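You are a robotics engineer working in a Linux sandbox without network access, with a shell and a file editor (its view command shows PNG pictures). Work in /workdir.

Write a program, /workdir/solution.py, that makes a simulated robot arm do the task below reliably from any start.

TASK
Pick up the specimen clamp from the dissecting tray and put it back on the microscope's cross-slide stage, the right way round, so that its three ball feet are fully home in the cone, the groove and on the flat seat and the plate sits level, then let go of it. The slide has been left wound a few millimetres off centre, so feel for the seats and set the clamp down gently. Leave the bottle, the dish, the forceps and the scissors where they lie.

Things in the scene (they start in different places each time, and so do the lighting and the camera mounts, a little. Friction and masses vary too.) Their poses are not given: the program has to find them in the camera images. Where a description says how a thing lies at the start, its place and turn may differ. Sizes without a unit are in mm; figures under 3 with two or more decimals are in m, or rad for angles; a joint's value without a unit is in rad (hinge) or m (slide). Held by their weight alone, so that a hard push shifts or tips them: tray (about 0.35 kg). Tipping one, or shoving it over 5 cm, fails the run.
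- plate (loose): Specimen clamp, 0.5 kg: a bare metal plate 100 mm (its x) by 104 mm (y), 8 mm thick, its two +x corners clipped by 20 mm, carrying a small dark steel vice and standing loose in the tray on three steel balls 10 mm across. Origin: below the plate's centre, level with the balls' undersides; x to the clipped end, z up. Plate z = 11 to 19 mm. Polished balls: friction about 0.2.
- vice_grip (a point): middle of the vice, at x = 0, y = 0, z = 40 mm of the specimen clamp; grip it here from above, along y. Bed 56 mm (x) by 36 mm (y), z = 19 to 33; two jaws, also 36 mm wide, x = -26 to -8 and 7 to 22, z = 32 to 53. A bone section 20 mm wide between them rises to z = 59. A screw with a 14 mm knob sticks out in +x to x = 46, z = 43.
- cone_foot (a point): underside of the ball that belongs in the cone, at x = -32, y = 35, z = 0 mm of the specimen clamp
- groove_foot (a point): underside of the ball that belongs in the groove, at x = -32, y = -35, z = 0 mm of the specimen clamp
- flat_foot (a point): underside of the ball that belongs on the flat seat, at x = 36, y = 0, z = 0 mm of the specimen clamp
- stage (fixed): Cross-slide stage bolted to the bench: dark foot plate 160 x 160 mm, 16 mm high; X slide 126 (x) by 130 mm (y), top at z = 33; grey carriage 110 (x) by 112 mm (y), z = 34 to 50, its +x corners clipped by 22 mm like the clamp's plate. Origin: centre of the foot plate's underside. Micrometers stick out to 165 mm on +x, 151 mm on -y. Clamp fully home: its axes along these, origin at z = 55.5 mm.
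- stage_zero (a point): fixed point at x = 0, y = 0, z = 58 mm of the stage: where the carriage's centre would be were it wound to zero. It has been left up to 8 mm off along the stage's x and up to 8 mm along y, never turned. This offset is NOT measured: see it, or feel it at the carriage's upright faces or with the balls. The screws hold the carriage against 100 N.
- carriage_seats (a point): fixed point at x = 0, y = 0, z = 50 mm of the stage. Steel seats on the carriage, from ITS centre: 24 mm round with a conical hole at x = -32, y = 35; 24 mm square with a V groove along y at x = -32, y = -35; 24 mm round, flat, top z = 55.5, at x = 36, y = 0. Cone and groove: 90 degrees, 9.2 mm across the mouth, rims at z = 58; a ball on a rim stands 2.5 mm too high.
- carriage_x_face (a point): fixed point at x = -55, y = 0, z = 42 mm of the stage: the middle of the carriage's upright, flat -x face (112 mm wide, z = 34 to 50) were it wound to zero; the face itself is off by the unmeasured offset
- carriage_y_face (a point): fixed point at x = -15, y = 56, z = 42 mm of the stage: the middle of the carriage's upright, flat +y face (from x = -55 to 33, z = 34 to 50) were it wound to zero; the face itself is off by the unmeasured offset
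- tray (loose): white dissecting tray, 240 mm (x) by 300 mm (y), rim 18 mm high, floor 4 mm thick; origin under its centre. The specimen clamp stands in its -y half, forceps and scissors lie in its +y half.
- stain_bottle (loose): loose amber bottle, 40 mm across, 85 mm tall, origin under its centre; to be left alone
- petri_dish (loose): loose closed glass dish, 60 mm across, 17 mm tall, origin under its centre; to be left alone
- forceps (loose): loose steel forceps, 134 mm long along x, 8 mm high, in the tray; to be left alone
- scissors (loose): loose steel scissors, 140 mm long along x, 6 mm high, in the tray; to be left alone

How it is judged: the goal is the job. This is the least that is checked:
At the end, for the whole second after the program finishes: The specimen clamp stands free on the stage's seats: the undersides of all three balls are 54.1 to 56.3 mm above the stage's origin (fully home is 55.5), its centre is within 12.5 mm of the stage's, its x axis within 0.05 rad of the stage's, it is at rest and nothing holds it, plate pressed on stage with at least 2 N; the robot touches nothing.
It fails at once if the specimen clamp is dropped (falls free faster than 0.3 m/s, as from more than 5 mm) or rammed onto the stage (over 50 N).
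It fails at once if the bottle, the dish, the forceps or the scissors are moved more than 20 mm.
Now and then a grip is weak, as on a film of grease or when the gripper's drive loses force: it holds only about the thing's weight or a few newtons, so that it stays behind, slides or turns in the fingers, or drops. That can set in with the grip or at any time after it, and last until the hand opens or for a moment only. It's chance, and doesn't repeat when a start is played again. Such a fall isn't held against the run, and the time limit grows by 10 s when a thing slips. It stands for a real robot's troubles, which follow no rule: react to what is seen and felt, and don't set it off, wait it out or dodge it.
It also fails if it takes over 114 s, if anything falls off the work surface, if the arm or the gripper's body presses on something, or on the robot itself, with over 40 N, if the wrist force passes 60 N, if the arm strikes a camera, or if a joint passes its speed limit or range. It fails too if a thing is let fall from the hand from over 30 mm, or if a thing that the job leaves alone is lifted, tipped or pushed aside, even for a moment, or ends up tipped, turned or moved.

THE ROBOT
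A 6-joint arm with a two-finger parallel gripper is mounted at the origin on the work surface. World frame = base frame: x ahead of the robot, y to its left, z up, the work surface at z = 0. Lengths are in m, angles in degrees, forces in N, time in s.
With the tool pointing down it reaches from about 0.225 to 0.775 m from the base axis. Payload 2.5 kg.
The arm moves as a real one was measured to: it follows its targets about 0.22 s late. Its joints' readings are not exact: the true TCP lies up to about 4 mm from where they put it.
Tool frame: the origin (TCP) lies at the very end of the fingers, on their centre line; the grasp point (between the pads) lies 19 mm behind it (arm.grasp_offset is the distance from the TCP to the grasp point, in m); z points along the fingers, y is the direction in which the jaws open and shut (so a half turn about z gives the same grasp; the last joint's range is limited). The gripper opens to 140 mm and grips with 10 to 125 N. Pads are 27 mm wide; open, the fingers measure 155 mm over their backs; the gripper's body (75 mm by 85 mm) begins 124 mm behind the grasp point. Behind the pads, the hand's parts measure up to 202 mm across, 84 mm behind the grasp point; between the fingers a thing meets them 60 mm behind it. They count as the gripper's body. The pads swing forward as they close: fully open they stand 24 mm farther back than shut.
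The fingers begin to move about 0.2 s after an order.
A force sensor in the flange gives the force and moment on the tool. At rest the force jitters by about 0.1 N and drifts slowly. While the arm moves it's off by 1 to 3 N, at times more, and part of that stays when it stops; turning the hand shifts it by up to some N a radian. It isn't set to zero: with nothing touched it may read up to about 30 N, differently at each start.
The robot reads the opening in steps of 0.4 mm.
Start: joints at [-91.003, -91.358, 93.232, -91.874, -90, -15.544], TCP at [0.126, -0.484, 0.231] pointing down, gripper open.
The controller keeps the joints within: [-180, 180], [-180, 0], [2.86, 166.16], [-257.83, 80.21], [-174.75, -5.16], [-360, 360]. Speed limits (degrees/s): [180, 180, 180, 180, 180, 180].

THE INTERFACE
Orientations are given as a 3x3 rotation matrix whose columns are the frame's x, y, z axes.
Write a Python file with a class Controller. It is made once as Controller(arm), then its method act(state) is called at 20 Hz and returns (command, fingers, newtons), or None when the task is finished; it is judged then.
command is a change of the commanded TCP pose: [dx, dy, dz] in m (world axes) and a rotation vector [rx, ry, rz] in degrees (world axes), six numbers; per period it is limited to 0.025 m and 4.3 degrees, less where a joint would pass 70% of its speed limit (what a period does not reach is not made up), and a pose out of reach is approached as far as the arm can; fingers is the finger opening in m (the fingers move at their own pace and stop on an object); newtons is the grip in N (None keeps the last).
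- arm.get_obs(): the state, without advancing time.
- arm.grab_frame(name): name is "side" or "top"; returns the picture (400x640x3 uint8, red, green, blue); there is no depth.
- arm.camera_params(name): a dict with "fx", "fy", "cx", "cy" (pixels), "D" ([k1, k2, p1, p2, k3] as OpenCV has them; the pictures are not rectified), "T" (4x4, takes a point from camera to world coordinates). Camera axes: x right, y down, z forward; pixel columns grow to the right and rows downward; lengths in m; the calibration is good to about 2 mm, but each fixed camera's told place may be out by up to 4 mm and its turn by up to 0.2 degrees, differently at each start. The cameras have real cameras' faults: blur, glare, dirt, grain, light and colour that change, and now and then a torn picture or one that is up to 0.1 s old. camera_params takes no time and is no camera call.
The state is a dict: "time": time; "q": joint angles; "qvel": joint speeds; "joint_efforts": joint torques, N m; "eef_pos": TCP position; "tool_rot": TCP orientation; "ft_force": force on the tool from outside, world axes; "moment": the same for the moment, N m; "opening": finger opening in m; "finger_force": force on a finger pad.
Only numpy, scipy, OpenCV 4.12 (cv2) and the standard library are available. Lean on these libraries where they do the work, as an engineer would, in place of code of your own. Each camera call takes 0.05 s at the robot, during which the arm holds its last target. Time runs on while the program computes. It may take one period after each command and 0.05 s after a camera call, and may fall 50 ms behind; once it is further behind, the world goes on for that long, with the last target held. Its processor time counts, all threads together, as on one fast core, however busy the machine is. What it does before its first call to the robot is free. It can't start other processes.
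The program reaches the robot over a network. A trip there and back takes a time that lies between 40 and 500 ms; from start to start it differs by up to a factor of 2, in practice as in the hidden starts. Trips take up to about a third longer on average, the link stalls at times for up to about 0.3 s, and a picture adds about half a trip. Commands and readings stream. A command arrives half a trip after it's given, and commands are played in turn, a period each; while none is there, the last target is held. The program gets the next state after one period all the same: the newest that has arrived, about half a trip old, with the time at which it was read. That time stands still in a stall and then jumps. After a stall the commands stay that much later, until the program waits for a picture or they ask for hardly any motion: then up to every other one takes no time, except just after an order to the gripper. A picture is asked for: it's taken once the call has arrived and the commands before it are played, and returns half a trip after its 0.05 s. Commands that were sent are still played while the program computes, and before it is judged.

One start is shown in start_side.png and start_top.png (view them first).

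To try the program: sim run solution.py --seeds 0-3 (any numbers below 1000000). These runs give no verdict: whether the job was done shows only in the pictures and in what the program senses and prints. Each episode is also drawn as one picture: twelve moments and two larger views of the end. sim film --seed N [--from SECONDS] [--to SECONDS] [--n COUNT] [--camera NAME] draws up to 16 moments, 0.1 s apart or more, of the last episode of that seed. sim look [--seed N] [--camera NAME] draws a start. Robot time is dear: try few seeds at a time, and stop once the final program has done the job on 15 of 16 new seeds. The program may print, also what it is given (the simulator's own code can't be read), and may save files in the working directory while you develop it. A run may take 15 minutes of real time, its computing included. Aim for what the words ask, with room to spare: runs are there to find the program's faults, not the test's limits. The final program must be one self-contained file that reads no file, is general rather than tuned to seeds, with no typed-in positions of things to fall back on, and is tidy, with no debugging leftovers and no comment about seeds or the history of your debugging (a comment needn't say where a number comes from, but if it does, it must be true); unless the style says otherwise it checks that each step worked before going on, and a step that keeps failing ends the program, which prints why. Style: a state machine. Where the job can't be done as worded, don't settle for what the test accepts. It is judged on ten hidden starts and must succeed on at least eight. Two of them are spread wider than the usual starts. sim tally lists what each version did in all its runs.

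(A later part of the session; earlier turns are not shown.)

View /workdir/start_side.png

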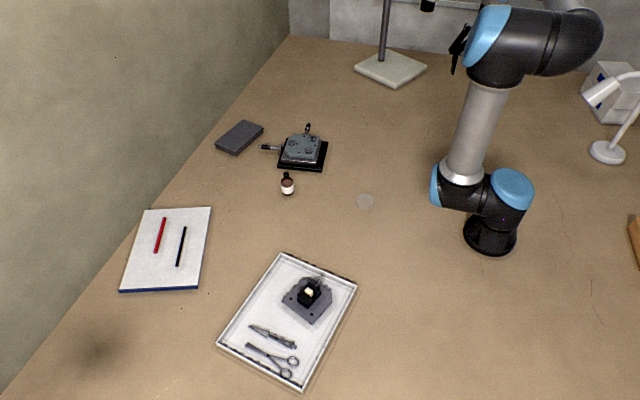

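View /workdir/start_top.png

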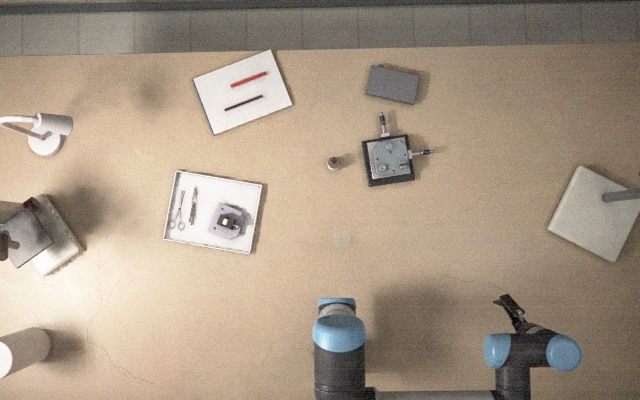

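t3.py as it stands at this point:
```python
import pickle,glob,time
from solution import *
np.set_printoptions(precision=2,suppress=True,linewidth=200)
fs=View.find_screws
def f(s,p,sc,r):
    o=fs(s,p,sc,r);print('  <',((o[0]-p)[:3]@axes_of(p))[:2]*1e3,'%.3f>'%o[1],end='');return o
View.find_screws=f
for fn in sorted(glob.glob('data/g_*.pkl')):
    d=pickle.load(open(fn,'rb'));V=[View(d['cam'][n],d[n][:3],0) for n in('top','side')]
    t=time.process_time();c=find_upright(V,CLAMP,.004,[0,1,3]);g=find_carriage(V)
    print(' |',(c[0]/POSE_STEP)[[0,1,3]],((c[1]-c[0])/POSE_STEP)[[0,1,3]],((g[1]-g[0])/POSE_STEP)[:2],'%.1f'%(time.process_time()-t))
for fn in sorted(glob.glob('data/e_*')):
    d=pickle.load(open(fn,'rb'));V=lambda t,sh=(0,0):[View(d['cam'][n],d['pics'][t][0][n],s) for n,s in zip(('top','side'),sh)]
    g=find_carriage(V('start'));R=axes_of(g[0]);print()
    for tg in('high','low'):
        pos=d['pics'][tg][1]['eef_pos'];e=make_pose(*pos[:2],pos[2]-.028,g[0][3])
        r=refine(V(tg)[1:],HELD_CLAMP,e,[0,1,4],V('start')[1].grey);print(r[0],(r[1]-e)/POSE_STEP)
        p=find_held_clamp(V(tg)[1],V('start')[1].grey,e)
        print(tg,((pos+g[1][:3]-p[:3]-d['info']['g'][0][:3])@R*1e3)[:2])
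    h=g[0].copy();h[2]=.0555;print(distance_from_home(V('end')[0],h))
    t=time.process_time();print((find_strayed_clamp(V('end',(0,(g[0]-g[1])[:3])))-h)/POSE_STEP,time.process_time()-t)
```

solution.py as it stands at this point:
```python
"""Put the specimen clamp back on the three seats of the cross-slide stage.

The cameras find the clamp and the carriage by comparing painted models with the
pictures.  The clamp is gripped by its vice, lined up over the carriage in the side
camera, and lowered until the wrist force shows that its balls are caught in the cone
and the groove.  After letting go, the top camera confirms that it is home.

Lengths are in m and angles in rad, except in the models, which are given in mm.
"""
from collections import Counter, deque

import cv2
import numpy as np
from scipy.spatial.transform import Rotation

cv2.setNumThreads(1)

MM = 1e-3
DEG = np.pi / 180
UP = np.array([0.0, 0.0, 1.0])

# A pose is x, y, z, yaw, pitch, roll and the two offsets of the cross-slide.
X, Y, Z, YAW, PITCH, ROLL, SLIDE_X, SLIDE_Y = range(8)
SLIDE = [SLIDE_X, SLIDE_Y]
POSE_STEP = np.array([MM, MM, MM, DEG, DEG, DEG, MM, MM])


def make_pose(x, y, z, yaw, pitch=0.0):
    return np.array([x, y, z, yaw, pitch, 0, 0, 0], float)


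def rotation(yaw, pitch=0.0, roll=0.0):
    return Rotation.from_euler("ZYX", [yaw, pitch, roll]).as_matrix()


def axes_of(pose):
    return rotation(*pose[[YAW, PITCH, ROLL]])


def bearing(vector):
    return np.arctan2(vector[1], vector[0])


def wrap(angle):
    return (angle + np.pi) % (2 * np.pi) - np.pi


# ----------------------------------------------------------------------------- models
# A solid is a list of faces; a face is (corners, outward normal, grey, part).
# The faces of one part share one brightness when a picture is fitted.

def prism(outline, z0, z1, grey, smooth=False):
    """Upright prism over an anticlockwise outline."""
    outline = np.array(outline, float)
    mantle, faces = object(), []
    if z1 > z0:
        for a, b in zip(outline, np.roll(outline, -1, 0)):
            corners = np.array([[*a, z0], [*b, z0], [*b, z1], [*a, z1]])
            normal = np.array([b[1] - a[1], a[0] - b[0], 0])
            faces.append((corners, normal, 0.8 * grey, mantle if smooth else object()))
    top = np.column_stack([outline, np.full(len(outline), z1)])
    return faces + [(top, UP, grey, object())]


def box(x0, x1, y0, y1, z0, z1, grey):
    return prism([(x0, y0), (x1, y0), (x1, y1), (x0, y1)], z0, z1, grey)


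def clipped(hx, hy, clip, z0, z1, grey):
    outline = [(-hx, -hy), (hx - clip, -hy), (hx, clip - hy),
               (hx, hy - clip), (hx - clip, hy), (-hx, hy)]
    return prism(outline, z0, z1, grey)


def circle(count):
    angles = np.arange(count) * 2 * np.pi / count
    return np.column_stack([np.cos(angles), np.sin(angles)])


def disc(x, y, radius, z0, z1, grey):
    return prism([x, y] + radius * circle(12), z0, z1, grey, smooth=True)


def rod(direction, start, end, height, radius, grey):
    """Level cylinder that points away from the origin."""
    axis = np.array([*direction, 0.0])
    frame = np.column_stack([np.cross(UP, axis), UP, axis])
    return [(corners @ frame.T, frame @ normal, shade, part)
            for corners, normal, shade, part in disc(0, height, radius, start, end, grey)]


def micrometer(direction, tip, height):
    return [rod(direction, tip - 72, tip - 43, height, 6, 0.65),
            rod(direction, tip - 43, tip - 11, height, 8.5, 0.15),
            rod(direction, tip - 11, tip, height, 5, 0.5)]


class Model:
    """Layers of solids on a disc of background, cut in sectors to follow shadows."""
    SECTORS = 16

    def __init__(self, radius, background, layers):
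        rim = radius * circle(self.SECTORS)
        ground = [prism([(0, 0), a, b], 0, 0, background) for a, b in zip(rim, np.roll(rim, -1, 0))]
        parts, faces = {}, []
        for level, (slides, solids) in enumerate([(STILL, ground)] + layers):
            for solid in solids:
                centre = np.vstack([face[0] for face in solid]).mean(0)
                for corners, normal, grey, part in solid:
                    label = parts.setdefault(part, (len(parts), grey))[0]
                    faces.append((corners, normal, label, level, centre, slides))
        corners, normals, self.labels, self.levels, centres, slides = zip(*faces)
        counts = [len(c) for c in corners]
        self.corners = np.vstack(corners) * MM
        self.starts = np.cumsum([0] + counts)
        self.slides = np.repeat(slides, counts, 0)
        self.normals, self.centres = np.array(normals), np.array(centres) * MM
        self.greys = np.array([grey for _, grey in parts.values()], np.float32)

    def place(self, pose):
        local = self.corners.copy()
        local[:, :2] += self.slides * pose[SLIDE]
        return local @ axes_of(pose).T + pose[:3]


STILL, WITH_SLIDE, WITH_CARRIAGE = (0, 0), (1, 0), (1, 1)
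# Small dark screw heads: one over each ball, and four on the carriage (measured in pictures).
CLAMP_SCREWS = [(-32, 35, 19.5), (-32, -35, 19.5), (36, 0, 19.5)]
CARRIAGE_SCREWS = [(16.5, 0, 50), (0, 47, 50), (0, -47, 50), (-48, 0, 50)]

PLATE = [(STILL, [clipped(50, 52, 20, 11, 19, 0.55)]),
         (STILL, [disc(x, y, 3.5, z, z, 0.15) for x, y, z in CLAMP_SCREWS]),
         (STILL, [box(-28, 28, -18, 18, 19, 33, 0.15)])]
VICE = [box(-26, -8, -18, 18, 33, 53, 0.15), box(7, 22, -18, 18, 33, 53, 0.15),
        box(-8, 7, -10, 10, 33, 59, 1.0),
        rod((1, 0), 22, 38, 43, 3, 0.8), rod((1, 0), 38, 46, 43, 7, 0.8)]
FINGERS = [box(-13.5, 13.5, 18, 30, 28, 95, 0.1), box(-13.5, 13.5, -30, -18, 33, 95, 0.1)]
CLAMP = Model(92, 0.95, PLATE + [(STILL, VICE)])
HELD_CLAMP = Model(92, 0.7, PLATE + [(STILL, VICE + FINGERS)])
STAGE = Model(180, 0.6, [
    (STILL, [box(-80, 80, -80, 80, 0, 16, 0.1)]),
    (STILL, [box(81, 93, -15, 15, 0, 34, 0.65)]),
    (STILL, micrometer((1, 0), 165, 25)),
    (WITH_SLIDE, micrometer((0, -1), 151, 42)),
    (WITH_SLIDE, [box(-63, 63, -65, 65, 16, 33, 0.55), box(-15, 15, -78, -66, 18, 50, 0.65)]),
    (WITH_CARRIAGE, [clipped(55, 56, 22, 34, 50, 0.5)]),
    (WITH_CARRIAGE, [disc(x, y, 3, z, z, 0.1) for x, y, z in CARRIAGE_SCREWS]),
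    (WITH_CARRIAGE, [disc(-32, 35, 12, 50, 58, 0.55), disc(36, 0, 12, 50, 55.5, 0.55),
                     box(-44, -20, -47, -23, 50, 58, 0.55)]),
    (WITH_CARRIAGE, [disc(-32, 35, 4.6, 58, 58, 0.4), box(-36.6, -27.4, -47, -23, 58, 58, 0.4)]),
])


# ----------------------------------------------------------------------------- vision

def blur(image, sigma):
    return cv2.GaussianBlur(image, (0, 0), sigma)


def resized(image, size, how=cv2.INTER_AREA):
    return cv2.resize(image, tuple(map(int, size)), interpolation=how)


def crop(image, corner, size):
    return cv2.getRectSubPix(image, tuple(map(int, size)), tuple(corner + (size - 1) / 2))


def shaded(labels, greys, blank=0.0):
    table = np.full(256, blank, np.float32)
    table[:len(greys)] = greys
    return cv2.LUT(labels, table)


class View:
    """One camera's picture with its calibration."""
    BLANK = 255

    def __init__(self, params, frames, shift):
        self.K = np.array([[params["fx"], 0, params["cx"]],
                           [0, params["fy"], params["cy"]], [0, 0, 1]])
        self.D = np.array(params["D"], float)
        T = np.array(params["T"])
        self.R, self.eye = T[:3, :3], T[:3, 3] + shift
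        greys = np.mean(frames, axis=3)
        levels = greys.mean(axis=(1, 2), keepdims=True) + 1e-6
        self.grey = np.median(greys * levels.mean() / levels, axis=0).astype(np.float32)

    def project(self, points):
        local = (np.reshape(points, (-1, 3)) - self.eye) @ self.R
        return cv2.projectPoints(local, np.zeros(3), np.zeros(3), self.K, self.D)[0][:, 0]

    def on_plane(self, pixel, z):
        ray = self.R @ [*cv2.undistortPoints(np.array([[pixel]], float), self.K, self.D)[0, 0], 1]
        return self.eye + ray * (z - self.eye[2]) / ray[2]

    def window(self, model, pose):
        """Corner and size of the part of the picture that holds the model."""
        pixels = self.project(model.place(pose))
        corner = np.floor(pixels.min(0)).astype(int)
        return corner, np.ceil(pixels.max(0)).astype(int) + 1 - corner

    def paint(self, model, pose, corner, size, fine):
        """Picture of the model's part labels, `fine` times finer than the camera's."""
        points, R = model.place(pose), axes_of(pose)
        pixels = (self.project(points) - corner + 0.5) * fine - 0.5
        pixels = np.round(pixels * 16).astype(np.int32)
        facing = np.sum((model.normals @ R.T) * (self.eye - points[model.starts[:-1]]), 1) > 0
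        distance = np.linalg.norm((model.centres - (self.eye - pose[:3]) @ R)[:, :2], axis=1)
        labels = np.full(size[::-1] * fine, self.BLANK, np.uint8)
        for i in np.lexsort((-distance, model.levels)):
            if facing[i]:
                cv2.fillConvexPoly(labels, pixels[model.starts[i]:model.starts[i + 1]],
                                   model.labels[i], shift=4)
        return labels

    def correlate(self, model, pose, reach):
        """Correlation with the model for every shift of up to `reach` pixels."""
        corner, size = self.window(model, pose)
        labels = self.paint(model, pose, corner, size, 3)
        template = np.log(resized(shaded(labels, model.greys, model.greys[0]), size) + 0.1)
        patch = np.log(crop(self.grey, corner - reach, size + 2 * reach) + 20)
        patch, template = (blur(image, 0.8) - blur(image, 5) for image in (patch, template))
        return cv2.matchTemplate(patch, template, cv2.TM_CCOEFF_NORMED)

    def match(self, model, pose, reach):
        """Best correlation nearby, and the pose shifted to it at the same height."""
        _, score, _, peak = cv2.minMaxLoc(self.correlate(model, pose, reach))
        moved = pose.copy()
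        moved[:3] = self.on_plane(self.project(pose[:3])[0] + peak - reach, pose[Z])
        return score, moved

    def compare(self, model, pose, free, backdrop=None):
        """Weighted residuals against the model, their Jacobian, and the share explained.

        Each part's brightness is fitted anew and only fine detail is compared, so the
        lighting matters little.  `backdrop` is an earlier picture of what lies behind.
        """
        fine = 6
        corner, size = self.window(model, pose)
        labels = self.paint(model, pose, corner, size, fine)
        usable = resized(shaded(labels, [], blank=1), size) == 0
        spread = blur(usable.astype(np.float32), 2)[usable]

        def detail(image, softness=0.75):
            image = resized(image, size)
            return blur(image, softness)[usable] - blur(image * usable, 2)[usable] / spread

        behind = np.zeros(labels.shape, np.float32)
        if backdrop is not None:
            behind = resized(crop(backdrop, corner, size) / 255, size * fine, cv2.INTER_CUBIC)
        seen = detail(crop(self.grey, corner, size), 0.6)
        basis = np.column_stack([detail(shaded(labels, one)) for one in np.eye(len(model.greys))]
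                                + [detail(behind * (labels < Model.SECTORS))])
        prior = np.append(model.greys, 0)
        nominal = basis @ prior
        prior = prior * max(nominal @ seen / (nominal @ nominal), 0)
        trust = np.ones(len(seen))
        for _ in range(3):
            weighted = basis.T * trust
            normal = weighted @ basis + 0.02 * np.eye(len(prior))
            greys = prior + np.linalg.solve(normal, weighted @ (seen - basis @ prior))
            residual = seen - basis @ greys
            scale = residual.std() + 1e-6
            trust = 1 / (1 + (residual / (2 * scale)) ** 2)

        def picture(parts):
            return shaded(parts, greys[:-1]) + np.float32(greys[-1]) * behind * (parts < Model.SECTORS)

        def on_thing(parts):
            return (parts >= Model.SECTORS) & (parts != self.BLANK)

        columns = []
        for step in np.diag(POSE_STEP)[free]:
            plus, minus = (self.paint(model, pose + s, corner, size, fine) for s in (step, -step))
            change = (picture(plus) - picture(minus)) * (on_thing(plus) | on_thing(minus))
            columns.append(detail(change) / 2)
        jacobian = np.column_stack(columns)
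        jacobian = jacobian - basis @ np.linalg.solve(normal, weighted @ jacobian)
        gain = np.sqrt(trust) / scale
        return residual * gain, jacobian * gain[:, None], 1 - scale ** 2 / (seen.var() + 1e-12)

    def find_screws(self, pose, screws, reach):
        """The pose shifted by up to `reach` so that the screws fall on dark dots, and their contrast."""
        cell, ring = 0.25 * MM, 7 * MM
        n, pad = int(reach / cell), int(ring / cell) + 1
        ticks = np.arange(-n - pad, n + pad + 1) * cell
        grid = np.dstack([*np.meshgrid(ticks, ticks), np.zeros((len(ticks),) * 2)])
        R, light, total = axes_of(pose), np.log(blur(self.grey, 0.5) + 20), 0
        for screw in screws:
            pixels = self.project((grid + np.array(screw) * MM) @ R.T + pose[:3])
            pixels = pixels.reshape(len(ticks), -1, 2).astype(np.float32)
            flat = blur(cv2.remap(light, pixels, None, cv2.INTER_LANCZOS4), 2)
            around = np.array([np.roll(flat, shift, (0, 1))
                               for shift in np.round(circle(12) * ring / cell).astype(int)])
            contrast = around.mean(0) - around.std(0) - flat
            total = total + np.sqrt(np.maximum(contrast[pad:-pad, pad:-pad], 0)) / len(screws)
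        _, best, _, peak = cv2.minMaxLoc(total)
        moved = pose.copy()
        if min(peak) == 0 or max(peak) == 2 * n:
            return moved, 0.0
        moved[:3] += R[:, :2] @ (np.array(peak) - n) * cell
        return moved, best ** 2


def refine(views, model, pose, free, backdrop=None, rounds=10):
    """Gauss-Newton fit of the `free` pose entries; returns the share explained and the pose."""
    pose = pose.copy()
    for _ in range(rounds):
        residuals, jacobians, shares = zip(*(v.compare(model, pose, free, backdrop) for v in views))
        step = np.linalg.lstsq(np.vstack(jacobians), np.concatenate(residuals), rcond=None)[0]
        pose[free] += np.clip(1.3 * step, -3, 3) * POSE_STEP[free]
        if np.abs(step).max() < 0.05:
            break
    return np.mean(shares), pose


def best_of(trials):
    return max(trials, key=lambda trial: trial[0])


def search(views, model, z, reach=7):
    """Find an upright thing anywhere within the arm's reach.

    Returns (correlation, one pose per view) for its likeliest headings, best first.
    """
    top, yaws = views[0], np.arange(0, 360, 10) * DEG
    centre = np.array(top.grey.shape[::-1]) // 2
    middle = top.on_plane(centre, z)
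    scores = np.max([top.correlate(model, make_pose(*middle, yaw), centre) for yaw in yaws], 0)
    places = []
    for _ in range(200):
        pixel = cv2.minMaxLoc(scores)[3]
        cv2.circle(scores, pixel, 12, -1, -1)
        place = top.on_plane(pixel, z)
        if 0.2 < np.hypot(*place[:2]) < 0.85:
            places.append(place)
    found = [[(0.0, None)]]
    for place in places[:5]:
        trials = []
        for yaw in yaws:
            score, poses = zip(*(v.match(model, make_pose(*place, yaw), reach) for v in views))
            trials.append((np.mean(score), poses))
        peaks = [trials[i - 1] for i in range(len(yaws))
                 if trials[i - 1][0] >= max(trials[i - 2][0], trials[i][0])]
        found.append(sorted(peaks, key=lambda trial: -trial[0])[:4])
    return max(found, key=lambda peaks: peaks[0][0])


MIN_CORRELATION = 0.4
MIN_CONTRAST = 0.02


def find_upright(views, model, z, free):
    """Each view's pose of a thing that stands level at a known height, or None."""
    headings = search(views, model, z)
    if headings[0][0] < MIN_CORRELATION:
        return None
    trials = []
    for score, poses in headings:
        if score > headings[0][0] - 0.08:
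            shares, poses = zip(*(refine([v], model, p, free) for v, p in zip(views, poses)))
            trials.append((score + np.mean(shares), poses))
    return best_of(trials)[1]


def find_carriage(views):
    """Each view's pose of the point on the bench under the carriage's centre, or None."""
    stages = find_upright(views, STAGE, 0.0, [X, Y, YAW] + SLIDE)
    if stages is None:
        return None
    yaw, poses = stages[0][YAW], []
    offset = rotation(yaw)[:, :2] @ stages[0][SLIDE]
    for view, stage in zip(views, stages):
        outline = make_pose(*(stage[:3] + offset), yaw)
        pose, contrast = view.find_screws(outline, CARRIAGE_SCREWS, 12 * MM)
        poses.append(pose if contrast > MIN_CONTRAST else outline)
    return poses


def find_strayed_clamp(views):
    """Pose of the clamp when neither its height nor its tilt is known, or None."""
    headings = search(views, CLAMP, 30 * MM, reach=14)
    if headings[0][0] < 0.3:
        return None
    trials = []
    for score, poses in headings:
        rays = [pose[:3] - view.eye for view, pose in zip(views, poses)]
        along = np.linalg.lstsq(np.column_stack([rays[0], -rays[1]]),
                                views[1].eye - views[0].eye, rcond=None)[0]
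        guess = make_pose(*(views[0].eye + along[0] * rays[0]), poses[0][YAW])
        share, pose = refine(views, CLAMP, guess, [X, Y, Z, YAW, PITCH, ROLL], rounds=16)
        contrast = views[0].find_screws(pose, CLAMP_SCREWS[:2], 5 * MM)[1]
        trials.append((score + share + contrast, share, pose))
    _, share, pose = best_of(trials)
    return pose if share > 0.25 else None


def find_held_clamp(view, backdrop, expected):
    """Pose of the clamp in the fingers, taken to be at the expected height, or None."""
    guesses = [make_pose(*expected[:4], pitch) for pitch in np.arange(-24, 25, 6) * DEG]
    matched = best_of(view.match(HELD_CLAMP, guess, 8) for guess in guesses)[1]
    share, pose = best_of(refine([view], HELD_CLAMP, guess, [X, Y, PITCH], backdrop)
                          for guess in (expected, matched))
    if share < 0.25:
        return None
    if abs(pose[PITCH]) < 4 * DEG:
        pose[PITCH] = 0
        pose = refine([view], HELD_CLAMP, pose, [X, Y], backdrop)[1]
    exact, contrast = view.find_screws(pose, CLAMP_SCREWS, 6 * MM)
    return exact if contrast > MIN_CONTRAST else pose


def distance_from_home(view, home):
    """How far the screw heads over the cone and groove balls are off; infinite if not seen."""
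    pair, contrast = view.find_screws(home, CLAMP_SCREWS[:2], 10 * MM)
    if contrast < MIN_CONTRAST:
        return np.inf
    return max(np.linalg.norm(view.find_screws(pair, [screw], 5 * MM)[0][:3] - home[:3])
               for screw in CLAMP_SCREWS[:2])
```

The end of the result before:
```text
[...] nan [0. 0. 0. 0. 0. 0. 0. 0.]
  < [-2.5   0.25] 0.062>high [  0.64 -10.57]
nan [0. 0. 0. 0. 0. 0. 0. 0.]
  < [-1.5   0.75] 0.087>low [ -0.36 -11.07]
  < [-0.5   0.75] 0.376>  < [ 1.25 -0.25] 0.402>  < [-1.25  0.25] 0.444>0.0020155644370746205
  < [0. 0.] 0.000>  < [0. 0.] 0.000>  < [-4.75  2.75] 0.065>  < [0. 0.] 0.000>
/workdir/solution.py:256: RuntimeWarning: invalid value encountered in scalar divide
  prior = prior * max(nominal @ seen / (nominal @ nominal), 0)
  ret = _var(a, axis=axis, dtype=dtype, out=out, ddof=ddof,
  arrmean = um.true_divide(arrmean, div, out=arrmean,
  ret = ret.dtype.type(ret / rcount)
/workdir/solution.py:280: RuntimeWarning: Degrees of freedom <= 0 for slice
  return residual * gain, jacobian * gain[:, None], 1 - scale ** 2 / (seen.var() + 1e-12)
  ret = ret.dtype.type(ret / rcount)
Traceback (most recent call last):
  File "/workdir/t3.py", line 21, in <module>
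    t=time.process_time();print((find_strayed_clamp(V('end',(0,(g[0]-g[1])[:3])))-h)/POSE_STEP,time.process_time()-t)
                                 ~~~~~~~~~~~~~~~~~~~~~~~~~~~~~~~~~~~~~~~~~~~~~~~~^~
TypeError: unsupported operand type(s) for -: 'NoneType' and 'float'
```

```bash
cd /workdir; python3 - <<'E'
s=open('solution.py').read()
s=s.replace("resized(shaded(labels, [], blank=1), size) == 0","resized((labels == self.BLANK).astype(np.float32), size) == 0")
open('solution.py','w').write(s)
E
OPENBLAS_NUM_THREADS=1 python3 t3.py
```

```text
  < [ 0.5  -0.75] 0.325>  < [0.25 3.75] 0.470> | [651.07 119.71 300.21] [-0.3   2.55  0.72] [-0.94 -0.  ] 3.0
  < [ 1.  -0.5] 0.435>  < [-3.5   2.25] 0.348> | [503.7  208.77 195.87] [-5.34 -1.97  1.76] [-7.6   2.89] 3.0
  < [ 0.25 -0.25] 0.394>  < [-1.5   1.75] 0.385> | [560.92 184.88  13.86] [-1.21  5.09 -1.68] [0.17 5.25] 2.6
  < [-0.5  -1.25] 0.203>  < [-2.25  1.  ] 0.150> | [523.68 234.9  173.35] [ 1.47 -6.67 -0.31] [ 1.8  -8.14] 2.3
  < [ 0.5 -0.5] 0.384>  < [-3.5  3.5] 0.346> | [497.6  304.37 327.02] [1.66 2.61 0.23] [3.92 7.52] 2.5
  < [ 0.75 -1.25] 0.353>  < [2.5 0.5] 0.399> | [509.44 176.11 196.57] [1.47 2.9  0.73] [1.43 2.64] 2.6
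  < [ 0.5  -0.75] 0.297>  < [1.   8.25] 0.181> | [468.79 141.95 110.56] [1.22 0.08 0.19] [ 1.98 -0.29] 2.6
  < [ 0.25 -0.25] 0.340>  < [-1.   1.5] 0.464> | [467.02 222.24 196.59] [2.68 4.85 0.45] [1.46 2.31] 2.3
  < [-0. -2.] 0.295>  < [0.25 1.5 ] 0.250> | [470.36 167.8   26.07] [-5.08  6.55 -0.05] [-3.96 10.76] 2.2
  < [0.25 0.5 ] 0.311>  < [-0.5   2.25] 0.370> | [574.58 316.83 302.28] [-2.61 -0.8   0.96] [-2.23 -4.12] 2.3
  < [ 0.75 -1.5 ] 0.272>  < [2.25 1.75] 0.213> | [483.99 183.93 266.95] [-1.98  6.05  0.7 ] [-0.69  7.36] 2.6
  < [ 0.5 -1.5] 0.252>  < [2.75 0.5 ] 0.217> | [482.64 129.35 270.65] [8.69 0.33 0.42] [ 8.89 -0.36] 2.2
  < [-0.5  -1.25] 0.202>  < [-2.5  1. ] 0.151>
0.6593748824029229 [ 0.55 -4.32  0.    0.   -1.    0.    0.    0.  ]
  < [-1.75  5.25] 0.060>high [  1.78 -12.07]
0.7110088091771454 [-1.29 -3.26  0.    0.    0.25  0.    0.    0.  ]
  < [0.25 3.25] 0.073>low [  0.24 -11.38]
  < [-0.75  0.25] 0.422>  < [-0.   -0.25] 0.401>  < [0.   0.25] 0.444>0.0009013878188658943
  < [0. 0.] 0.000>  < [0. 0.] 0.000>  < [0. 0.] 0.000>  < [0. 0.] 0.000>[275.98 -67.62 -89.3  151.09  -3.81  -8.03   0.     0.  ] 1.9028501489999954
  < [ 1.  -0.5] 0.436>  < [-3.5   2.25] 0.349>
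0.787011677299642 [-1.25  2.6   0.    0.   -1.35  0.    0.    0.  ]
  < [0.25 0.5 ] 0.320>high [0.4  4.14]
0.644711590562572 [-0.25  1.29  0.    0.   -2.27  0.    0.    0.  ]
  < [ 0.25 -0.25] 0.210>low [-0.07  5.74]
  < [0. 0.] 0.494>  < [-0.   -0.25] 0.504>  < [0. 0.] 0.487>0.00024999999999999556
Traceback (most recent call last):
  File "/workdir/t3.py", line 21, in <module>
    t=time.process_time();print((find_strayed_clamp(V('end',(0,(g[0]-g[1])[:3])))-h)/POSE_STEP,time.process_time()-t)
                                 ~~~~~~~~~~~~~~~~~~~~~~~~~~~~~~~~~~~~~~~~~~~~~~~~^~
TypeError: unsupported operand type(s) for -: 'NoneType' and 'float'
```

```bash
cd /workdir; python3 - <<'E'
s=open('solution.py').read()
def rep(a,b):
    global s
    assert a in s,a
    s=s.replace(a,b)
rep("def __init__(self, radius, background, layers):","def __init__(self, radius, height, background, layers):")
rep("ground = [prism([(0, 0), a, b], 0, 0, background) for a, b in zip(rim, np.roll(rim, -1, 0))]","ground = [prism([(0, 0), a, b], height, height, background)\n                  for a, b in zip(rim, np.roll(rim, -1, 0))]")
rep("CLAMP = Model(92, 0.95, PLATE + [(STILL, VICE)])","CLAMP = Model(92, 0, 0.95, PLATE + [(STILL, VICE)])\nCLAMP_MIDDLE = Model(42, 19, 0.55, PLATE[1:] + [(STILL, VICE)])   # looks alike on any background")
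rep("Model(92, 0.7,","Model(92, 0, 0.7,");rep("Model(180, 0.6","Model(180, 0, 0.6")
rep('''"""One camera's picture with its calibration."""''','''"""One camera's picture with its calibration; `backdrop` is an earlier picture of the scene."""''')
rep("frames, shift):","frames, shift, backdrop=None):")
rep(".astype(np.float32)\n\n    def project",".astype(np.float32)\n        self.backdrop = np.zeros_like(self.grey) if backdrop is None else backdrop\n\n    def project")
rep("pose, free, backdrop=None):","pose, free):")
rep("  `backdrop` is an earlier picture of what lies behind.","")
rep('''        behind = np.zeros(labels.shape, np.float32)
        if backdrop is not None:
            behind = resized(crop(backdrop,''','''        behind = resized(crop(self.backdrop,''')
rep("free, backdrop=None, rounds","free, rounds");rep("free, backdrop) for","free) for");rep("PITCH], backdrop)","PITCH])");rep("view, backdrop, expected","view, expected")
rep('''[X, Y], backdrop)[1]
    exact, contrast = view.find_screws(pose, CLAMP_SCREWS, 6 * MM)
    return exact if contrast > MIN_CONTRAST else pose''','''[X, Y])[1]
    return pose''')
a=s.index("def find_strayed_clamp");b=s.index("def find_held_clamp")
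s=s[:a]+'''def find_strayed_clamp(views):
    """Pose of the clamp when neither its height nor its tilt is known, or None."""
    trials = [(0.0, None)]
    for score, poses in search(views, CLAMP_MIDDLE, 30 * MM, reach=14):
        if score < MIN_CORRELATION:
            break
        rays = [pose[:3] - view.eye for view, pose in zip(views, poses)]
        along = np.linalg.lstsq(np.column_stack([rays[0], -rays[1]]),
                                views[1].eye - views[0].eye, rcond=None)[0]
        guess = make_pose(*(views[0].eye + along[0] * rays[0]), poses[0][YAW])
        share, pose = refine(views, CLAMP, guess, [X, Y, Z, YAW, PITCH, ROLL], rounds=20)
        likeness = np.mean([view.match(CLAMP_MIDDLE, pose, 1)[0] for view in views])
        contrast = views[0].find_screws(pose, CLAMP_SCREWS[:2], 5 * MM)[1]
        if likeness > MIN_CORRELATION and pose[Z] > -8 * MM:
            trials.append((likeness + share + contrast, pose))
    return best_of(trials)[1]


'''+s[b:]
s+='''

# ---------------------------------------------------------------------------- control

PERIOD = 0.05
LAG = 1.0                       # s from a command until its effect is surely in the readings
CAMERAS = ("top", "side")

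TRAY_FLOOR = 4 * MM
HOME_HEIGHT = 55.5 * MM         # the clamp's origin when it is fully home
RIM_HEIGHT = 58 * MM
LOOK_HEIGHT = 85 * MM           # clears the seats even if the clamp has slid down the pads
CARRY_HEIGHT = 118 * MM         # likewise clears the bottle
TRAVEL_HEIGHT = 150 * MM        # of the empty fingers
GRIP_POINT = np.array([-1, 0, 27]) * MM     # where the fingertips go, on the clamp
PIVOT = np.array([-32, 0, 0]) * MM          # midway between the cone and groove feet
LEAN = 2 * DEG                  # keeps the flat foot clear while the other two seek their seats

OPEN = 75 * MM
GRIP_FORCE = 80
PRESS_FORCE = 7.5               # on the seats, the clamp's own weight included
ABORT_FORCE = 25
SENSOR_LEVER = 0.375            # from the force sensor down to the balls
SINK_GAIN = 0.08 * MM           # speed per newton that the pressing force lacks
FOLLOW_GAIN = 0.16 * MM         # speed per newton of sideways push
CAUGHT_RATIO = 0.36             # more sideways force per pressing force than friction gives
MAX_SETBACKS = 3


class GiveUp(Exception):
    """The job cannot be finished."""


class Controller:
    """State machine.  Each state is a generator that yields commands and returns the next state.

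    survey -> grasp -> lift -> carry -> aim -> touch_down -> seat -> level -> release -> inspect

    seek_seats is entered when the balls are not caught, put_down when the grip or the
    seating has gone wrong, and relocate when the clamp has to be picked up anew.
    """

    def __init__(self, arm):
        self.arm = arm
        self.readings = deque([arm.get_obs()], maxlen=20)
        self.position = np.array(self.now["eef_pos"])     # commanded pose of the TCP
        self.attitude = np.array(self.now["tool_rot"])
        self.fingers = OPEN
        self.camera_shift = dict.fromkeys(CAMERAS, np.zeros(3))
        self.backdrop = dict.fromkeys(CAMERAS)
        self.setbacks = Counter()
        self.home = None            # the clamp's goal, as the cameras see it
        self.clamp = None           # where the cameras last saw it standing
        self.left_at = None         # where the arm believes it left the clamp on the seats
        self.arm_offset = np.zeros(3)   # from the cameras' coordinates to the arm's, once learnt
        self.held_pivot = None      # the clamp's pivot and axes in the tool frame
        self.held_axes = None
        self.empty_force = None     # upward force reading with an empty hand
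        self.weight = None
        self.sight = None           # side camera's line of sight per unit of height
        self.zero = None            # wrist load with the clamp hanging free
        self.steps = self.run()

    def act(self, state):
        self.readings.append(state)
        return next(self.steps, None)

    def run(self):
        state = self.survey
        try:
            while state is not None:
                print(f"{self.now['time']:5.1f} s  {state.__name__}")
                state = yield from state()
            print("Done: the clamp is home on its seats.")
        except GiveUp as reason:
            print(f"Giving up: {reason}.")

    def setback(self, reason, next_state):
        """Note a failed step; the same failure too often ends the program."""
        print(f"         {reason}")
        self.setbacks[reason] += 1
        if self.setbacks[reason] > MAX_SETBACKS:
            raise GiveUp(reason)
        return next_state

    # ------------------------------------------------------------------------ sensing

    @property
    def now(self):
        return self.readings[-1]

    def mean(self, key, count):
        return np.mean([reading[key] for reading in list(self.readings)[-count:]], axis=0)

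    def load(self, count):
        """Force on the balls.  The sideways part comes from the moment, which is the finer gauge."""
        moment = self.mean("moment", count) / SENSOR_LEVER
        return np.array([-moment[1], moment[0], self.mean("ft_force", count)[2]])

    def contact(self, count=3):
        return self.load(count) - self.zero

    def borne(self, count):
        """How much weight hangs in the hand."""
        return self.empty_force - self.load(count)[2]

    def hand_empty(self):
        return self.now["opening"] < 8 * MM

    def lost(self):
        return self.hand_empty() or self.borne(8) < 0.35 * self.weight

    def look(self, camera):
        frames = [self.arm.grab_frame(camera) for _ in range(3)]
        return View(self.arm.camera_params(camera), frames,
                    self.camera_shift[camera], self.backdrop[camera])

    @property
    def pivot(self):
        """Commanded place of the held clamp's pivot."""
        return self.position + self.attitude @ self.held_pivot

    @property
    def felt_pivot(self):
        return self.now["eef_pos"] + self.now["tool_rot"] @ self.held_pivot

    # ------------------------------------------------------------------------- motion

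    def command(self, position, attitude):
        turn = Rotation.from_matrix(attitude @ self.attitude.T).as_rotvec(degrees=True)
        change = np.concatenate([position - self.position, turn])
        self.position, self.attitude = position, attitude
        return change, self.fingers, GRIP_FORCE

    def nudge(self, change):
        return self.command(self.position + change, self.attitude)

    def wait(self, seconds, until=lambda: False):
        """Hold still; returns whether `until` came true in that time."""
        for _ in range(round(seconds / PERIOD)):
            if until():
                return True
            yield self.nudge(0)
        return until()

    def arrive(self):
        return (yield from self.wait(
            2 * LAG, lambda: np.linalg.norm(self.now["eef_pos"] - self.position) < 1.5 * MM))

    def move(self, position, attitude=None, speed=0.3, stop=lambda: False):
        """Swing smoothly about the base to a pose; returns False if `stop` cut the move short."""
        start = self.attitude
        turn = np.zeros(3) if attitude is None else self.turn_to(position, attitude)
        a, b = (np.array([np.hypot(*p[:2]), bearing(p), p[2]]) for p in (self.position, position))
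        seconds = 1.5 * max(np.linalg.norm(position - self.position) / speed,
                            np.linalg.norm(turn) / (80 * DEG), 0.3)
        for u in np.linspace(0, 1, int(seconds / PERIOD) + 2)[1:]:
            if stop():
                return False
            share = u * u * (3 - 2 * u)
            radius, angle, z = a + share * (b - a)
            yield self.command(np.array([radius * np.cos(angle), radius * np.sin(angle), z]),
                               Rotation.from_rotvec(share * turn).as_matrix() @ start)
        return True

    def turn_to(self, position, attitude):
        """Rotation vector to an attitude, the long way round if the last joint needs it."""
        turn = Rotation.from_matrix(attitude @ self.attitude.T).as_rotvec()
        last_joint = self.now["q"][5] * DEG + bearing(position) - bearing(self.position) - turn[2]
        if abs(last_joint) > 330 * DEG and abs(turn[2]) > 20 * DEG:
            turn *= 1 - 2 * np.pi / np.linalg.norm(turn)
        return turn

    def move_clamp(self, pivot, lean, **how):
        """Bring the held clamp's pivot to a place, lined up with the stage and leaning back."""
        attitude = rotation(self.home[YAW], -lean) @ self.held_axes.T
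        return (yield from self.move(pivot - attitude @ self.held_pivot, attitude, **how))

    def over_seats(self, z):
        """Where the pivot belongs, at a given height."""
        return at_height(self.home[:3] + self.arm_offset + axes_of(self.home) @ PIVOT, z)

    def yielding(self, sideways=FOLLOW_GAIN):
        """One period's motion that keeps the pressing force and gives way to the seats' push."""
        error = self.contact() - PRESS_FORCE * UP
        return error * [sideways, sideways, SINK_GAIN] * PERIOD

    def astray(self):
        """Whether the feeling has gone wrong: too much force, or too deep to be on the seats."""
        return (np.linalg.norm(self.contact()) > ABORT_FORCE
                or self.felt_pivot[2] < HOME_HEIGHT - 4 * MM)

    def withdraw(self):
        """Open the hand and take it up and out of the cameras' way."""
        self.fingers = OPEN
        if not (yield from self.wait(4, lambda: self.now["opening"] > OPEN - 8 * MM)):
            raise GiveUp("the hand does not open")
        back = -self.attitude[:, 2]
        yield from self.move(self.position + back * (TRAVEL_HEIGHT - self.position[2]) / back[2],
                             speed=0.12)
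        aside = min(bearing(self.home), bearing(self.position)) - 30 * DEG
        yield from self.move(rotation(aside) @ [0.45, 0, TRAVEL_HEIGHT + 40 * MM], speed=0.4)

    # ------------------------------------------------------------------------- states

    def survey(self):
        """Find the carriage and the clamp, and make the two cameras agree on the carriage."""
        yield self.nudge(0)
        views = [self.look(camera) for camera in CAMERAS]
        carriages = find_carriage(views)
        if carriages is None:
            return self.setback("the stage is not seen", self.survey)
        clamps = find_upright(views, CLAMP, TRAY_FLOOR, [X, Y, YAW])
        if clamps is None:
            return self.setback("the clamp is not seen in the tray", self.survey)
        self.clamp, self.home = np.mean(clamps, axis=0), np.mean(carriages, axis=0)
        for camera, view, carriage in zip(CAMERAS, views, carriages):
            self.camera_shift[camera] = self.home[:3] - carriage[:3]
            self.backdrop[camera] = view.grey
        self.home[Z] = HOME_HEIGHT
        return self.grasp

    def grasp(self):
        """Come down over the vice and close on its sides."""
        axes = axes_of(self.clamp)
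        target = self.clamp[:3] + self.arm_offset + axes @ GRIP_POINT
        if axes[2, 2] < np.cos(40 * DEG) or not 0.23 < np.hypot(*target[:2]) < 0.8:
            raise GiveUp("the clamp lies where its vice cannot be gripped from above")
        halfway = self.clamp[YAW] + wrap(self.home[YAW] - self.clamp[YAW]) / 2
        flipped = np.cos(halfway - bearing(self.attitude[:, 0])) < 0
        self.held_axes = np.diag([-1, 1, -1] if flipped else [1, -1, -1])
        self.held_pivot = self.held_axes @ (PIVOT - GRIP_POINT)
        above = target + axes[:, 2] * max(90 * MM - self.clamp[Z], 55 * MM)
        yield from self.move(above, axes @ self.held_axes.T, speed=0.4)
        yield from self.move(target + axes[:, 2] * 38 * MM, speed=0.12)
        if not (yield from self.arrive()):
            raise GiveUp("the arm does not reach the clamp")
        self.empty_force = self.load(4)[2]

        def blocked():
            return self.borne(2) < -5

        clear = yield from self.move(target, speed=0.03, stop=blocked)
        if not clear or (yield from self.wait(LAG, blocked)):
            yield from self.move(self.now["eef_pos"] + axes[:, 2] * 5 * MM)
            return self.setback("the fingers meet something on the way down", self.relocate)
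        self.empty_force = self.load(5)[2]
        self.fingers = 0.0
        yield from self.wait(2.5, lambda: self.now["opening"] < 40 * MM)
        yield from self.wait(0.3)
        if not 27 * MM < self.now["opening"] < 40 * MM:
            return self.setback("the fingers do not close on the vice", self.relocate)
        return self.lift

    def lift(self):
        """Raise the clamp a little and weigh it; where it leaves the ground tells how low it hangs."""
        start, trace = self.position, []

        def record():
            trace.append((self.now["eef_pos"][2], self.borne(1)))
            return False

        yield from self.move(start + 8 * MM * UP, speed=0.015, stop=record)
        yield from self.wait(LAG, record)
        self.weight = self.borne(5)
        stood_level = axes_of(self.clamp)[2, 2] > np.cos(5 * DEG)
        if self.weight < 3.2:
            return self.setback("the clamp does not come up with the hand", self.put_down)
        if stood_level:
            lift_off = max([start[2]] + [z for z, borne in trace if borne < 0.6 * self.weight])
            self.held_pivot = self.held_pivot - (lift_off - start[2]) * UP @ self.attitude
        return self.carry

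    def carry(self):
        """Take the clamp over the bottle's height to just above the seats."""
        raised = self.position + (CARRY_HEIGHT - self.pivot[2]) * UP
        if np.linalg.norm((self.pivot - self.over_seats(0))[:2]) > 30 * MM:
            yield from self.move(raised, speed=0.15, stop=self.lost)
            yield from self.move_clamp(self.over_seats(CARRY_HEIGHT), 0, stop=self.lost)
        yield from self.move_clamp(self.over_seats(LOOK_HEIGHT), 0, speed=0.08, stop=self.lost)
        arrived = yield from self.arrive()
        if self.lost():
            return self.setback("the clamp has slipped out of the hand", self.relocate)
        if not arrived or np.linalg.norm(self.pivot - self.over_seats(LOOK_HEIGHT)) > MM:
            return self.setback("the arm has not got over the stage", self.carry)
        return self.aim

    def aim(self):
        """See the held clamp with the camera that saw the carriage, so that their errors cancel."""
        view = self.look("side")
        yield self.nudge(0)
        believed = self.felt_pivot - self.arm_offset
        expected = make_pose(*(believed - axes_of(self.home) @ PIVOT), self.home[YAW])
        seen = find_held_clamp(view, expected)
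        yield from self.wait(0.4)
        if self.lost():
            return self.setback("the clamp has slipped out of the hand", self.relocate)
        self.zero = self.load(8)
        if seen is None:
            return self.setback("the clamp is not seen in the hand", self.touch_down)
        ray = seen[:3] - view.eye
        self.sight = ray / ray[2]
        error = seen[:3] + axes_of(seen) @ PIVOT - believed
        # The pads fix the clamp along y, so a large error that way means that it hangs lower.
        across = axes_of(self.home)[:, 1]
        sunk = error @ across / (self.sight @ across)
        if sunk > 7 * MM:
            error, sunk = error - sunk * self.sight, 3 * MM
        elif self.arm_offset.any() and not seen[PITCH]:
            error = np.zeros(3)
        self.held_pivot = self.held_pivot + error @ self.attitude
        self.held_axes = self.attitude.T @ axes_of(seen)
        start = self.over_seats(RIM_HEIGHT + 3 * MM + max(sunk, 0))
        yield from self.move_clamp(start, LEAN, speed=0.02, stop=lambda: self.contact()[2] > 3)
        return self.touch_down

    def touch_down(self):
        """Sink slowly until a ball touches."""
        if not (yield from self.wait(LAG + 0.2, lambda: self.contact()[2] > 2.5)):
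            self.zero = self.load(6)
        while self.contact()[2] < 1.5 and not self.astray():
            yield self.nudge(-1.5 * MM * PERIOD * UP)
        if self.hand_empty():
            return self.setback("the clamp has slipped out of the hand", self.relocate)
        height = self.felt_pivot[2]
        yield self.nudge(max(height - 0.5 * MM - self.pivot[2], 0) * UP)
        yield from self.wait(0.7)
        if height < HOME_HEIGHT - 3 * MM:
            return self.setback("the balls miss the seats", self.put_down)
        if height < RIM_HEIGHT + 2.5 * MM or self.sight is None:
            return self.seat
        # It hangs lower than believed, so it is farther along the camera's line of sight.
        self.held_pivot = self.held_pivot + (RIM_HEIGHT - height) * self.sight @ self.attitude
        yield from self.move(self.position + (LOOK_HEIGHT - RIM_HEIGHT) * UP, speed=0.04)
        yield from self.arrive()
        return self.setback("the clamp touches too early", self.carry)

    def seat(self):
        """Press lightly and let the cone and groove draw the balls in, then feel that they hold."""
        calm = 0
        for _ in range(round(8 / PERIOD)):
            if calm * PERIOD > 0.7 or self.astray():
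                break
            yield self.nudge(self.yielding())
            force = self.contact()
            settled = abs(force[2] - PRESS_FORCE) < 1.5 and np.hypot(*force[:2]) < 0.25 * force[2]
            calm = calm + 1 if settled else 0
        if not self.astray() and (yield from self.caught()):
            return self.level
        if self.astray():
            return self.setback("the balls miss the seats", self.put_down)
        return self.seek_seats

    def caught(self):
        """Stir the clamp round a small circle: balls in their seats push back from every side."""
        turns = np.linspace(0, 1.5, 60)
        radius = 1.5 * MM * np.clip(4 * np.minimum(turns, 1.5 - turns), 0, 1)
        path = radius[:, None] * np.column_stack(
            [np.cos(2 * np.pi * turns), np.sin(2 * np.pi * turns), np.zeros_like(turns)])
        ratios = []
        for step in [*np.diff(path, axis=0), *np.zeros((round(LAG / PERIOD), 3))]:
            if self.astray():
                return False
            yield self.nudge(step)
            force = self.contact()
            ratios.append(force[:2] / max(force[2], PRESS_FORCE / 2))
        return np.ptp(ratios @ circle(16).T, axis=0).min() / 2 > CAUGHT_RATIO

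    def seek_seats(self):
        """Slide the balls over the rims in a widening spiral until they sink or snag."""
        self.setbacks["spirals"] += 1
        centre, angle = self.pivot, 0.0
        spacing, speed = 3 * MM, 5 * MM
        while angle * spacing / (2 * np.pi) < 7 * MM and self.setbacks["spirals"] <= 2:
            if self.astray():
                break
            angle += speed * PERIOD / (spacing / (2 * np.pi) * np.hypot(1, angle))
            place = centre + rotation(angle) @ [angle * spacing / (2 * np.pi), 0, 0]
            yield self.nudge(at_height(place - self.pivot, 0) + 0.3 * self.yielding(sideways=0))
            force = self.contact()
            if force[2] < 0.4 * PRESS_FORCE or np.hypot(*force[:2]) > 0.65 * force[2]:
                yield from self.move_clamp(at_height(self.felt_pivot, self.pivot[2]), LEAN)
                yield from self.wait(LAG)
                return self.seat
        return self.setback("the seats are not felt", self.put_down)

    def level(self):
        """Tip the clamp forward about the two seated balls until the third meets its flat."""
        pivot, before = self.pivot, self.contact(6)[2]
        for lean in np.arange(LEAN, -5 * DEG, -1.0 * DEG * PERIOD):
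            attitude = rotation(self.home[YAW], -lean) @ self.held_axes.T
            yield self.command(pivot - attitude @ self.held_pivot, attitude)
            if self.contact()[2] > before + 1.2:
                felt_lean = np.arcsin((self.now["tool_rot"] @ self.held_axes)[2, 0])
                yield from self.move_clamp(pivot, felt_lean)
                return self.release
        return self.setback("the flat seat is not felt", self.put_down)

    def put_down(self):
        """Lower the clamp where it is until something else bears its weight."""
        while self.borne(3) > 1 and self.position[2] > GRIP_POINT[2] - 4 * MM:
            yield self.nudge(-2 * MM * PERIOD * UP)
        yield self.nudge(max(self.now["eef_pos"][2] - self.position[2], 0) * UP)
        return self.release

    def release(self):
        self.left_at = self.felt_pivot - axes_of(self.home) @ PIVOT
        self.setbacks["spirals"] = 0
        yield from self.withdraw()
        return self.inspect

    def inspect(self):
        """Confirm from above that the balls stand over the middles of the cone and the groove."""
        yield self.nudge(0)
        distance = distance_from_home(self.look("top"), self.home)
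        if distance < 2.2 * MM:
            print(f"         the balls are seen within {distance / MM:.1f} mm of their seats' centres")
            return None
        return self.setback("the clamp is not seen to be home", self.relocate)

    def relocate(self):
        """Find the clamp again, wherever and however it has come to rest."""
        if self.position[2] <= TRAVEL_HEIGHT + 20 * MM or self.fingers < OPEN:
            yield from self.withdraw()
        views = [self.look(camera) for camera in CAMERAS]
        if distance_from_home(views[0], self.home) < 2.2 * MM:
            return None
        clamp = find_strayed_clamp(views)
        if clamp is None:
            return self.setback("the clamp is not found again", self.relocate)
        clamp[Z] = max(clamp[Z], 0)
        self.arm_offset = np.zeros(3)
        if axes_of(clamp)[2, 2] > np.cos(4 * DEG):
            clamp[[PITCH, ROLL]] = 0
            if self.left_at is not None and np.linalg.norm(clamp[:3] - self.home[:3]) < 13 * MM:
                # On the rims, where the arm left it: that ties the arm to the top camera.
                clamp[Z] = (RIM_HEIGHT + HOME_HEIGHT) / 2
                exact, contrast = views[0].find_screws(clamp, CLAMP_SCREWS[:2], 5 * MM)
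                clamp = exact if contrast > MIN_CONTRAST else clamp
                self.arm_offset = at_height(self.left_at - clamp[:3], 0)
        self.clamp, self.left_at = clamp, None
        return self.grasp
'''
rep("def wrap(","def at_height(point, z):\n    return np.array([point[0], point[1], z])\n\n\ndef wrap(")
rep("self.left_at = self.felt_pivot - axes_of(self.home) @ PIVOT","self.left_at = self.now[\"eef_pos\"] - axes_of(self.home) @ GRIP_POINT")
open('solution.py','w').write(s)
t=open('t3.py').read()
t=t.replace("d['pics'][t][0][n],s)","d['pics'][t][0][n],s,None if t=='start' else View(d['cam'][n],d['pics']['start'][0][n],0).grey)").replace(",V('start')[1].grey","").replace("print(' |',","print(((find_strayed_clamp([View(d['cam'][n],d[n][:3],s,v.grey) for n,s,v in zip(('top','side'),(0,(g[0]-g[1])[:3]),V)])-c[0])/POSE_STEP)[:6]);(' |',").replace("View.find_screws=f","")
open('t3.py','w').write(t)
E
OPENBLAS_NUM_THREADS=1 python3 t3.py
cat > devtail.py <<'E'

import pickle
_Base=Controller
class Controller(_Base):
    def __init__(s,arm):
        s.log=[];s.pics=[];super().__init__(arm)
    def tag(s):
        g=s.steps;n=[]
        while g is not None: n.append(g.__name__);g=g.gi_yieldfrom
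        return '/'.join(n[1:3])
    def look(s,c):
        v=super().look(c);s.pics.append((c,len(s.log),dict(v.__dict__)));return v
    def act(s,st):
        s.log.append(dict(st,cmd=s.position.copy(),tag=s.tag(),zero=s.zero,hp=s.held_pivot,ha=s.held_axes,empty=s.empty_force))
        r=super().act(st)
        if r is None or len(s.log)==1700:
            f='data/r_%d.pkl'%(s.arm.camera_params('top')['T'][0,3]*1e6);print(f)
            pickle.dump(dict(log=s.log,pics=s.pics,home=s.home),open(f,'wb'))
        return r
_fh=find_held_clamp
def find_held_clamp(v,e):
    p=_fh(v,e);print('   held',None if p is None else ((p-e)/POSE_STEP)[[0,1,4]].round(1));return p
E
cat > a3.py <<'E'
import pickle,sys
from solution import *
np.set_printoptions(precision=2,suppress=True,linewidth=200,floatmode='fixed')
d=pickle.load(open('data/r_%s.pkl'%sys.argv[1],'rb'));L=d['log'];h=d['home'];R=axes_of(h)
t0,t1,k=map(float,sys.argv[2:5])
for i,l in enumerate(L):
    if i%k==0 and t0<l['time']<t1 and l['hp'] is not None:
        m=np.mean([x['moment'] for x in L[i-2:i+1]],0)/.375;f=np.array([-m[1],m[0],np.mean([x['ft_force'][2] for x in L[i-2:i+1]])])
        z=l['zero'] if l['zero'] is not None else np.array([*f[:2],l['empty'] or 0])
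        print('%.1f'%l['time'],l['tag'],(l['eef_pos']+l['tool_rot']@l['hp']-h[:3]-R@PIVOT)@R*1e3,(f-z)@R,'%.2f %.1f %.0f'%(np.arcsin((l['tool_rot']@l['ha'])[2,0])/DEG,l['opening']*1e3,l['finger_force']))
E
```

```text
[ 2.58 -2.92 -4.74 -0.17 -3.21 -0.8 ]
[-0.38  3.76  6.68  1.52  0.71 -4.45]
[ 0.04 -1.92 -2.92 -0.73 -0.04 -1.61]
[-0.62  1.01 -1.16 -0.69 -0.97 -0.8 ]
[-2.7  -2.21  3.05 -0.53  0.89 -2.55]
[-0.02  0.82  0.8   0.17  0.42 -1.17]
[-1.3  -0.96 -0.65  0.08  0.44  1.41]
[ 2.49  0.14 -3.35  0.64  0.76  0.98]
[-2.48  0.33  5.26  0.38  1.21  2.1 ]
[ 3.02 -2.35 -4.83  0.78 -3.68  0.21]
[-1.   -2.99 -1.2   0.03 -3.51 -0.39]
[-0.43 -0.62 -1.09 -0.41 -1.03 -0.72]

0.6593748824029229 [ 0.55 -4.32  0.    0.   -1.    0.    0.    0.  ]
high [ 0.03 -6.82]
0.7110088091771454 [-1.29 -3.26  0.    0.    0.25  0.    0.    0.  ]
low [ 0.49 -8.13]
0.0009013878188658943
[-2.47  1.08  1.84 -0.19  2.16  0.68  0.    0.  ] 1.6300794690000018

0.787011677299642 [-1.25  2.6   0.    0.   -1.35  0.    0.    0.  ]
high [0.65 4.64]
0.644711590562572 [-0.25  1.29  0.    0.   -2.27  0.    0.    0.  ]
low [0.18 5.49]
0.00024999999999999556
[-0.24  1.03 -0.86  0.49 -0.91  0.39  0.    0.  ] 2.6833170689999974
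```

```bash
cd /workdir; cat > ed.py <<'E'
s=open('solution.py').read()
def rep(a,b):
    global s
    assert s.count(a)==1,(s.count(a),a)
    s=s.replace(a,b);open('solution.py','w').write(s)
def span(a,b,c):
    global s
    i=s.index(a);j=s.index(b,i) if b else len(s)
    s=s[:i]+c+s[j:];open('solution.py','w').write(s)
E
python3 - <<'E'
from ed import *
span("        if height < HOME_HEIGHT - 3 * MM:","    def seat(",'''        missed, early = height < HOME_HEIGHT - 3 * MM, height > RIM_HEIGHT + 2 * MM
        if not missed and not early:
            return self.seat
        if missed and self.hang_measured:
            return self.setback("the balls miss the seats", self.put_down)
        # It hangs at another height than believed, so elsewhere on the camera's line of sight.
        self.held_pivot = self.held_pivot + (RIM_HEIGHT - height) * self.sight @ self.attitude
        self.hang_measured = True
        yield from self.move(self.position + 10 * MM * UP, speed=0.03)
        yield from self.move_clamp(self.over_seats(RIM_HEIGHT + 3 * MM), LEAN, speed=0.02)
        return self.setback("the clamp touches at an unexpected height", self.touch_down)

''')
rep("while self.contact()[2] < 1.5 and not self.astray():","while self.contact()[2] < 1.5 and self.pivot[2] > HOME_HEIGHT - 10 * MM:")
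rep("self.sight = None           #","self.hang_measured = False  # whether the clamp's height in the hand has been felt\n        self.sight = UP             #")
rep("stood_level = axes_of(self.clamp)[2, 2] > np.cos(5 * DEG)","self.hang_measured = not self.clamp[[PITCH, ROLL]].any()")
rep("if stood_level:","if self.hang_measured:")
span("        clamp[Z] = max(clamp[Z], 0)",None,'''        self.arm_offset = np.zeros(3)
        level = axes_of(clamp)[2, 2] > np.cos(6 * DEG)
        on_rims = np.linalg.norm(clamp[:3] - self.home[:3]) < 13 * MM
        if level and (on_rims or clamp[Z] < TRAY_FLOOR + 8 * MM):
            # The height of what it stands on is known better than the cameras can tell it.
            z = RIM_HEIGHT - MM if on_rims else TRAY_FLOOR / 2
            clamp = make_pose(*views[0].on_plane(views[0].project(clamp[:3])[0], z), clamp[YAW])
            exact, contrast = views[0].find_screws(clamp, CLAMP_SCREWS[:2], 5 * MM)
            if on_rims and self.left_at is not None and contrast > MIN_CONTRAST:
                # It stands where the arm left it, which ties the arm to the top camera.
                clamp, self.arm_offset = exact, at_height(self.left_at - exact[:3], 0)
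        self.clamp, self.left_at = clamp, None
        return self.grasp
''')
E
cat solution.py devtail.py > dev.py; sim run dev.py --seeds 2-5
```

```text
seed 2: ran (64.69 s, 2.68 s of it while the program computed)
  peaks (forces smoothed over 0.04 s; joint_speed as a share of its limit): {'wrist_N': 9.31, 'joint_speed': 0.26}
  printed:
      0.0 s  survey
      0.0 s  grasp
     15.4 s  lift
     17.2 s  carry
     21.5 s  aim
       held [1.6 5.9 0. ]
     25.9 s  touch_down
     34.4 s  seat
     41.0 s  seek_seats
     42.5 s  seat
     54.5 s  level
     57.8 s  release
     60.6 s  inspect
             the balls are seen within 0.4 mm of their seats' centres
    Done: the clamp is home on its seats.
    data/r_388890.pkl
seed 3: stopped at 114.01 s: out of time (114.01 s, 5.11 s of it while the program computed)
  peaks (forces smoothed over 0.04 s; joint_speed as a share of its limit): {'wrist_N': 23.57, 'joint_speed': 0.5}
  printed:
      0.0 s  survey
      0.0 s  grasp
     15.5 s  lift
     17.4 s  carry
     21.3 s  aim
       held [-2.7  3.1  0. ]
     25.7 s  touch_down
     31.7 s  seat
     37.3 s  seek_seats
     44.9 s  seat
     56.8 s  seek_seats
     58.3 s  seat
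             the balls miss the seats
     63.6 s  put_down
     65.1 s  release
     68.0 s  inspect
             the clamp is not seen to be home
     68.0 s  relocate
     68.0 s  grasp
     82.4 s  lift
     84.3 s  carry
     85.6 s  aim
       held [-1.2 -1.6  0. ]
     90.1 s  touch_down
             the clamp touches at an unexpected height
     92.4 s  touch_down
     96.9 s  seat
    102.6 s  seek_seats
    data/r_402153.pkl
    105.7 s  seat
    113.1 s  level
seed 4: ran (48.92 s, 2.59 s of it while the program computed)
  peaks (forces smoothed over 0.04 s; joint_speed as a share of its limit): {'wrist_N': 8.98, 'joint_speed': 0.27}
  printed:
      0.0 s  survey
      0.0 s  grasp
     14.9 s  lift
     16.7 s  carry
     21.9 s  aim
       held [-4.   0.1  0. ]
     26.3 s  touch_down
     32.0 s  seat
     39.5 s  level
     42.3 s  release
     45.4 s  inspect
             the balls are seen within 0.7 mm of their seats' centres
    Done: the clamp is home on its seats.
    data/r_379860.pkl
seed 5: ran (53.17 s, 3.06 s of it while the program computed)
  peaks (forces smoothed over 0.04 s; joint_speed as a share of its limit): {'wrist_N': 9.27, 'joint_speed': 0.28}
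  printed:
      0.0 s  survey
      0.0 s  grasp
     15.5 s  lift
     17.3 s  carry
     22.0 s  aim
       held [ 0.3 -3.9  0. ]
     26.8 s  touch_down
     31.7 s  seat
     42.7 s  level
     46.3 s  release
     49.2 s  inspect
             the balls are seen within 0.8 mm of their seats' centres
    Done: the clamp is home on its seats.
    data/r_388129.pkl
seed 2 drawn, picture: /workdir/pics/film_18_2.png
seed 3 drawn, picture: /workdir/pics/film_18_3.png
seed 4 drawn, picture: /workdir/pics/film_18_4.png
seed 5 drawn, picture: /workdir/pics/film_18_5.png
4 run
```

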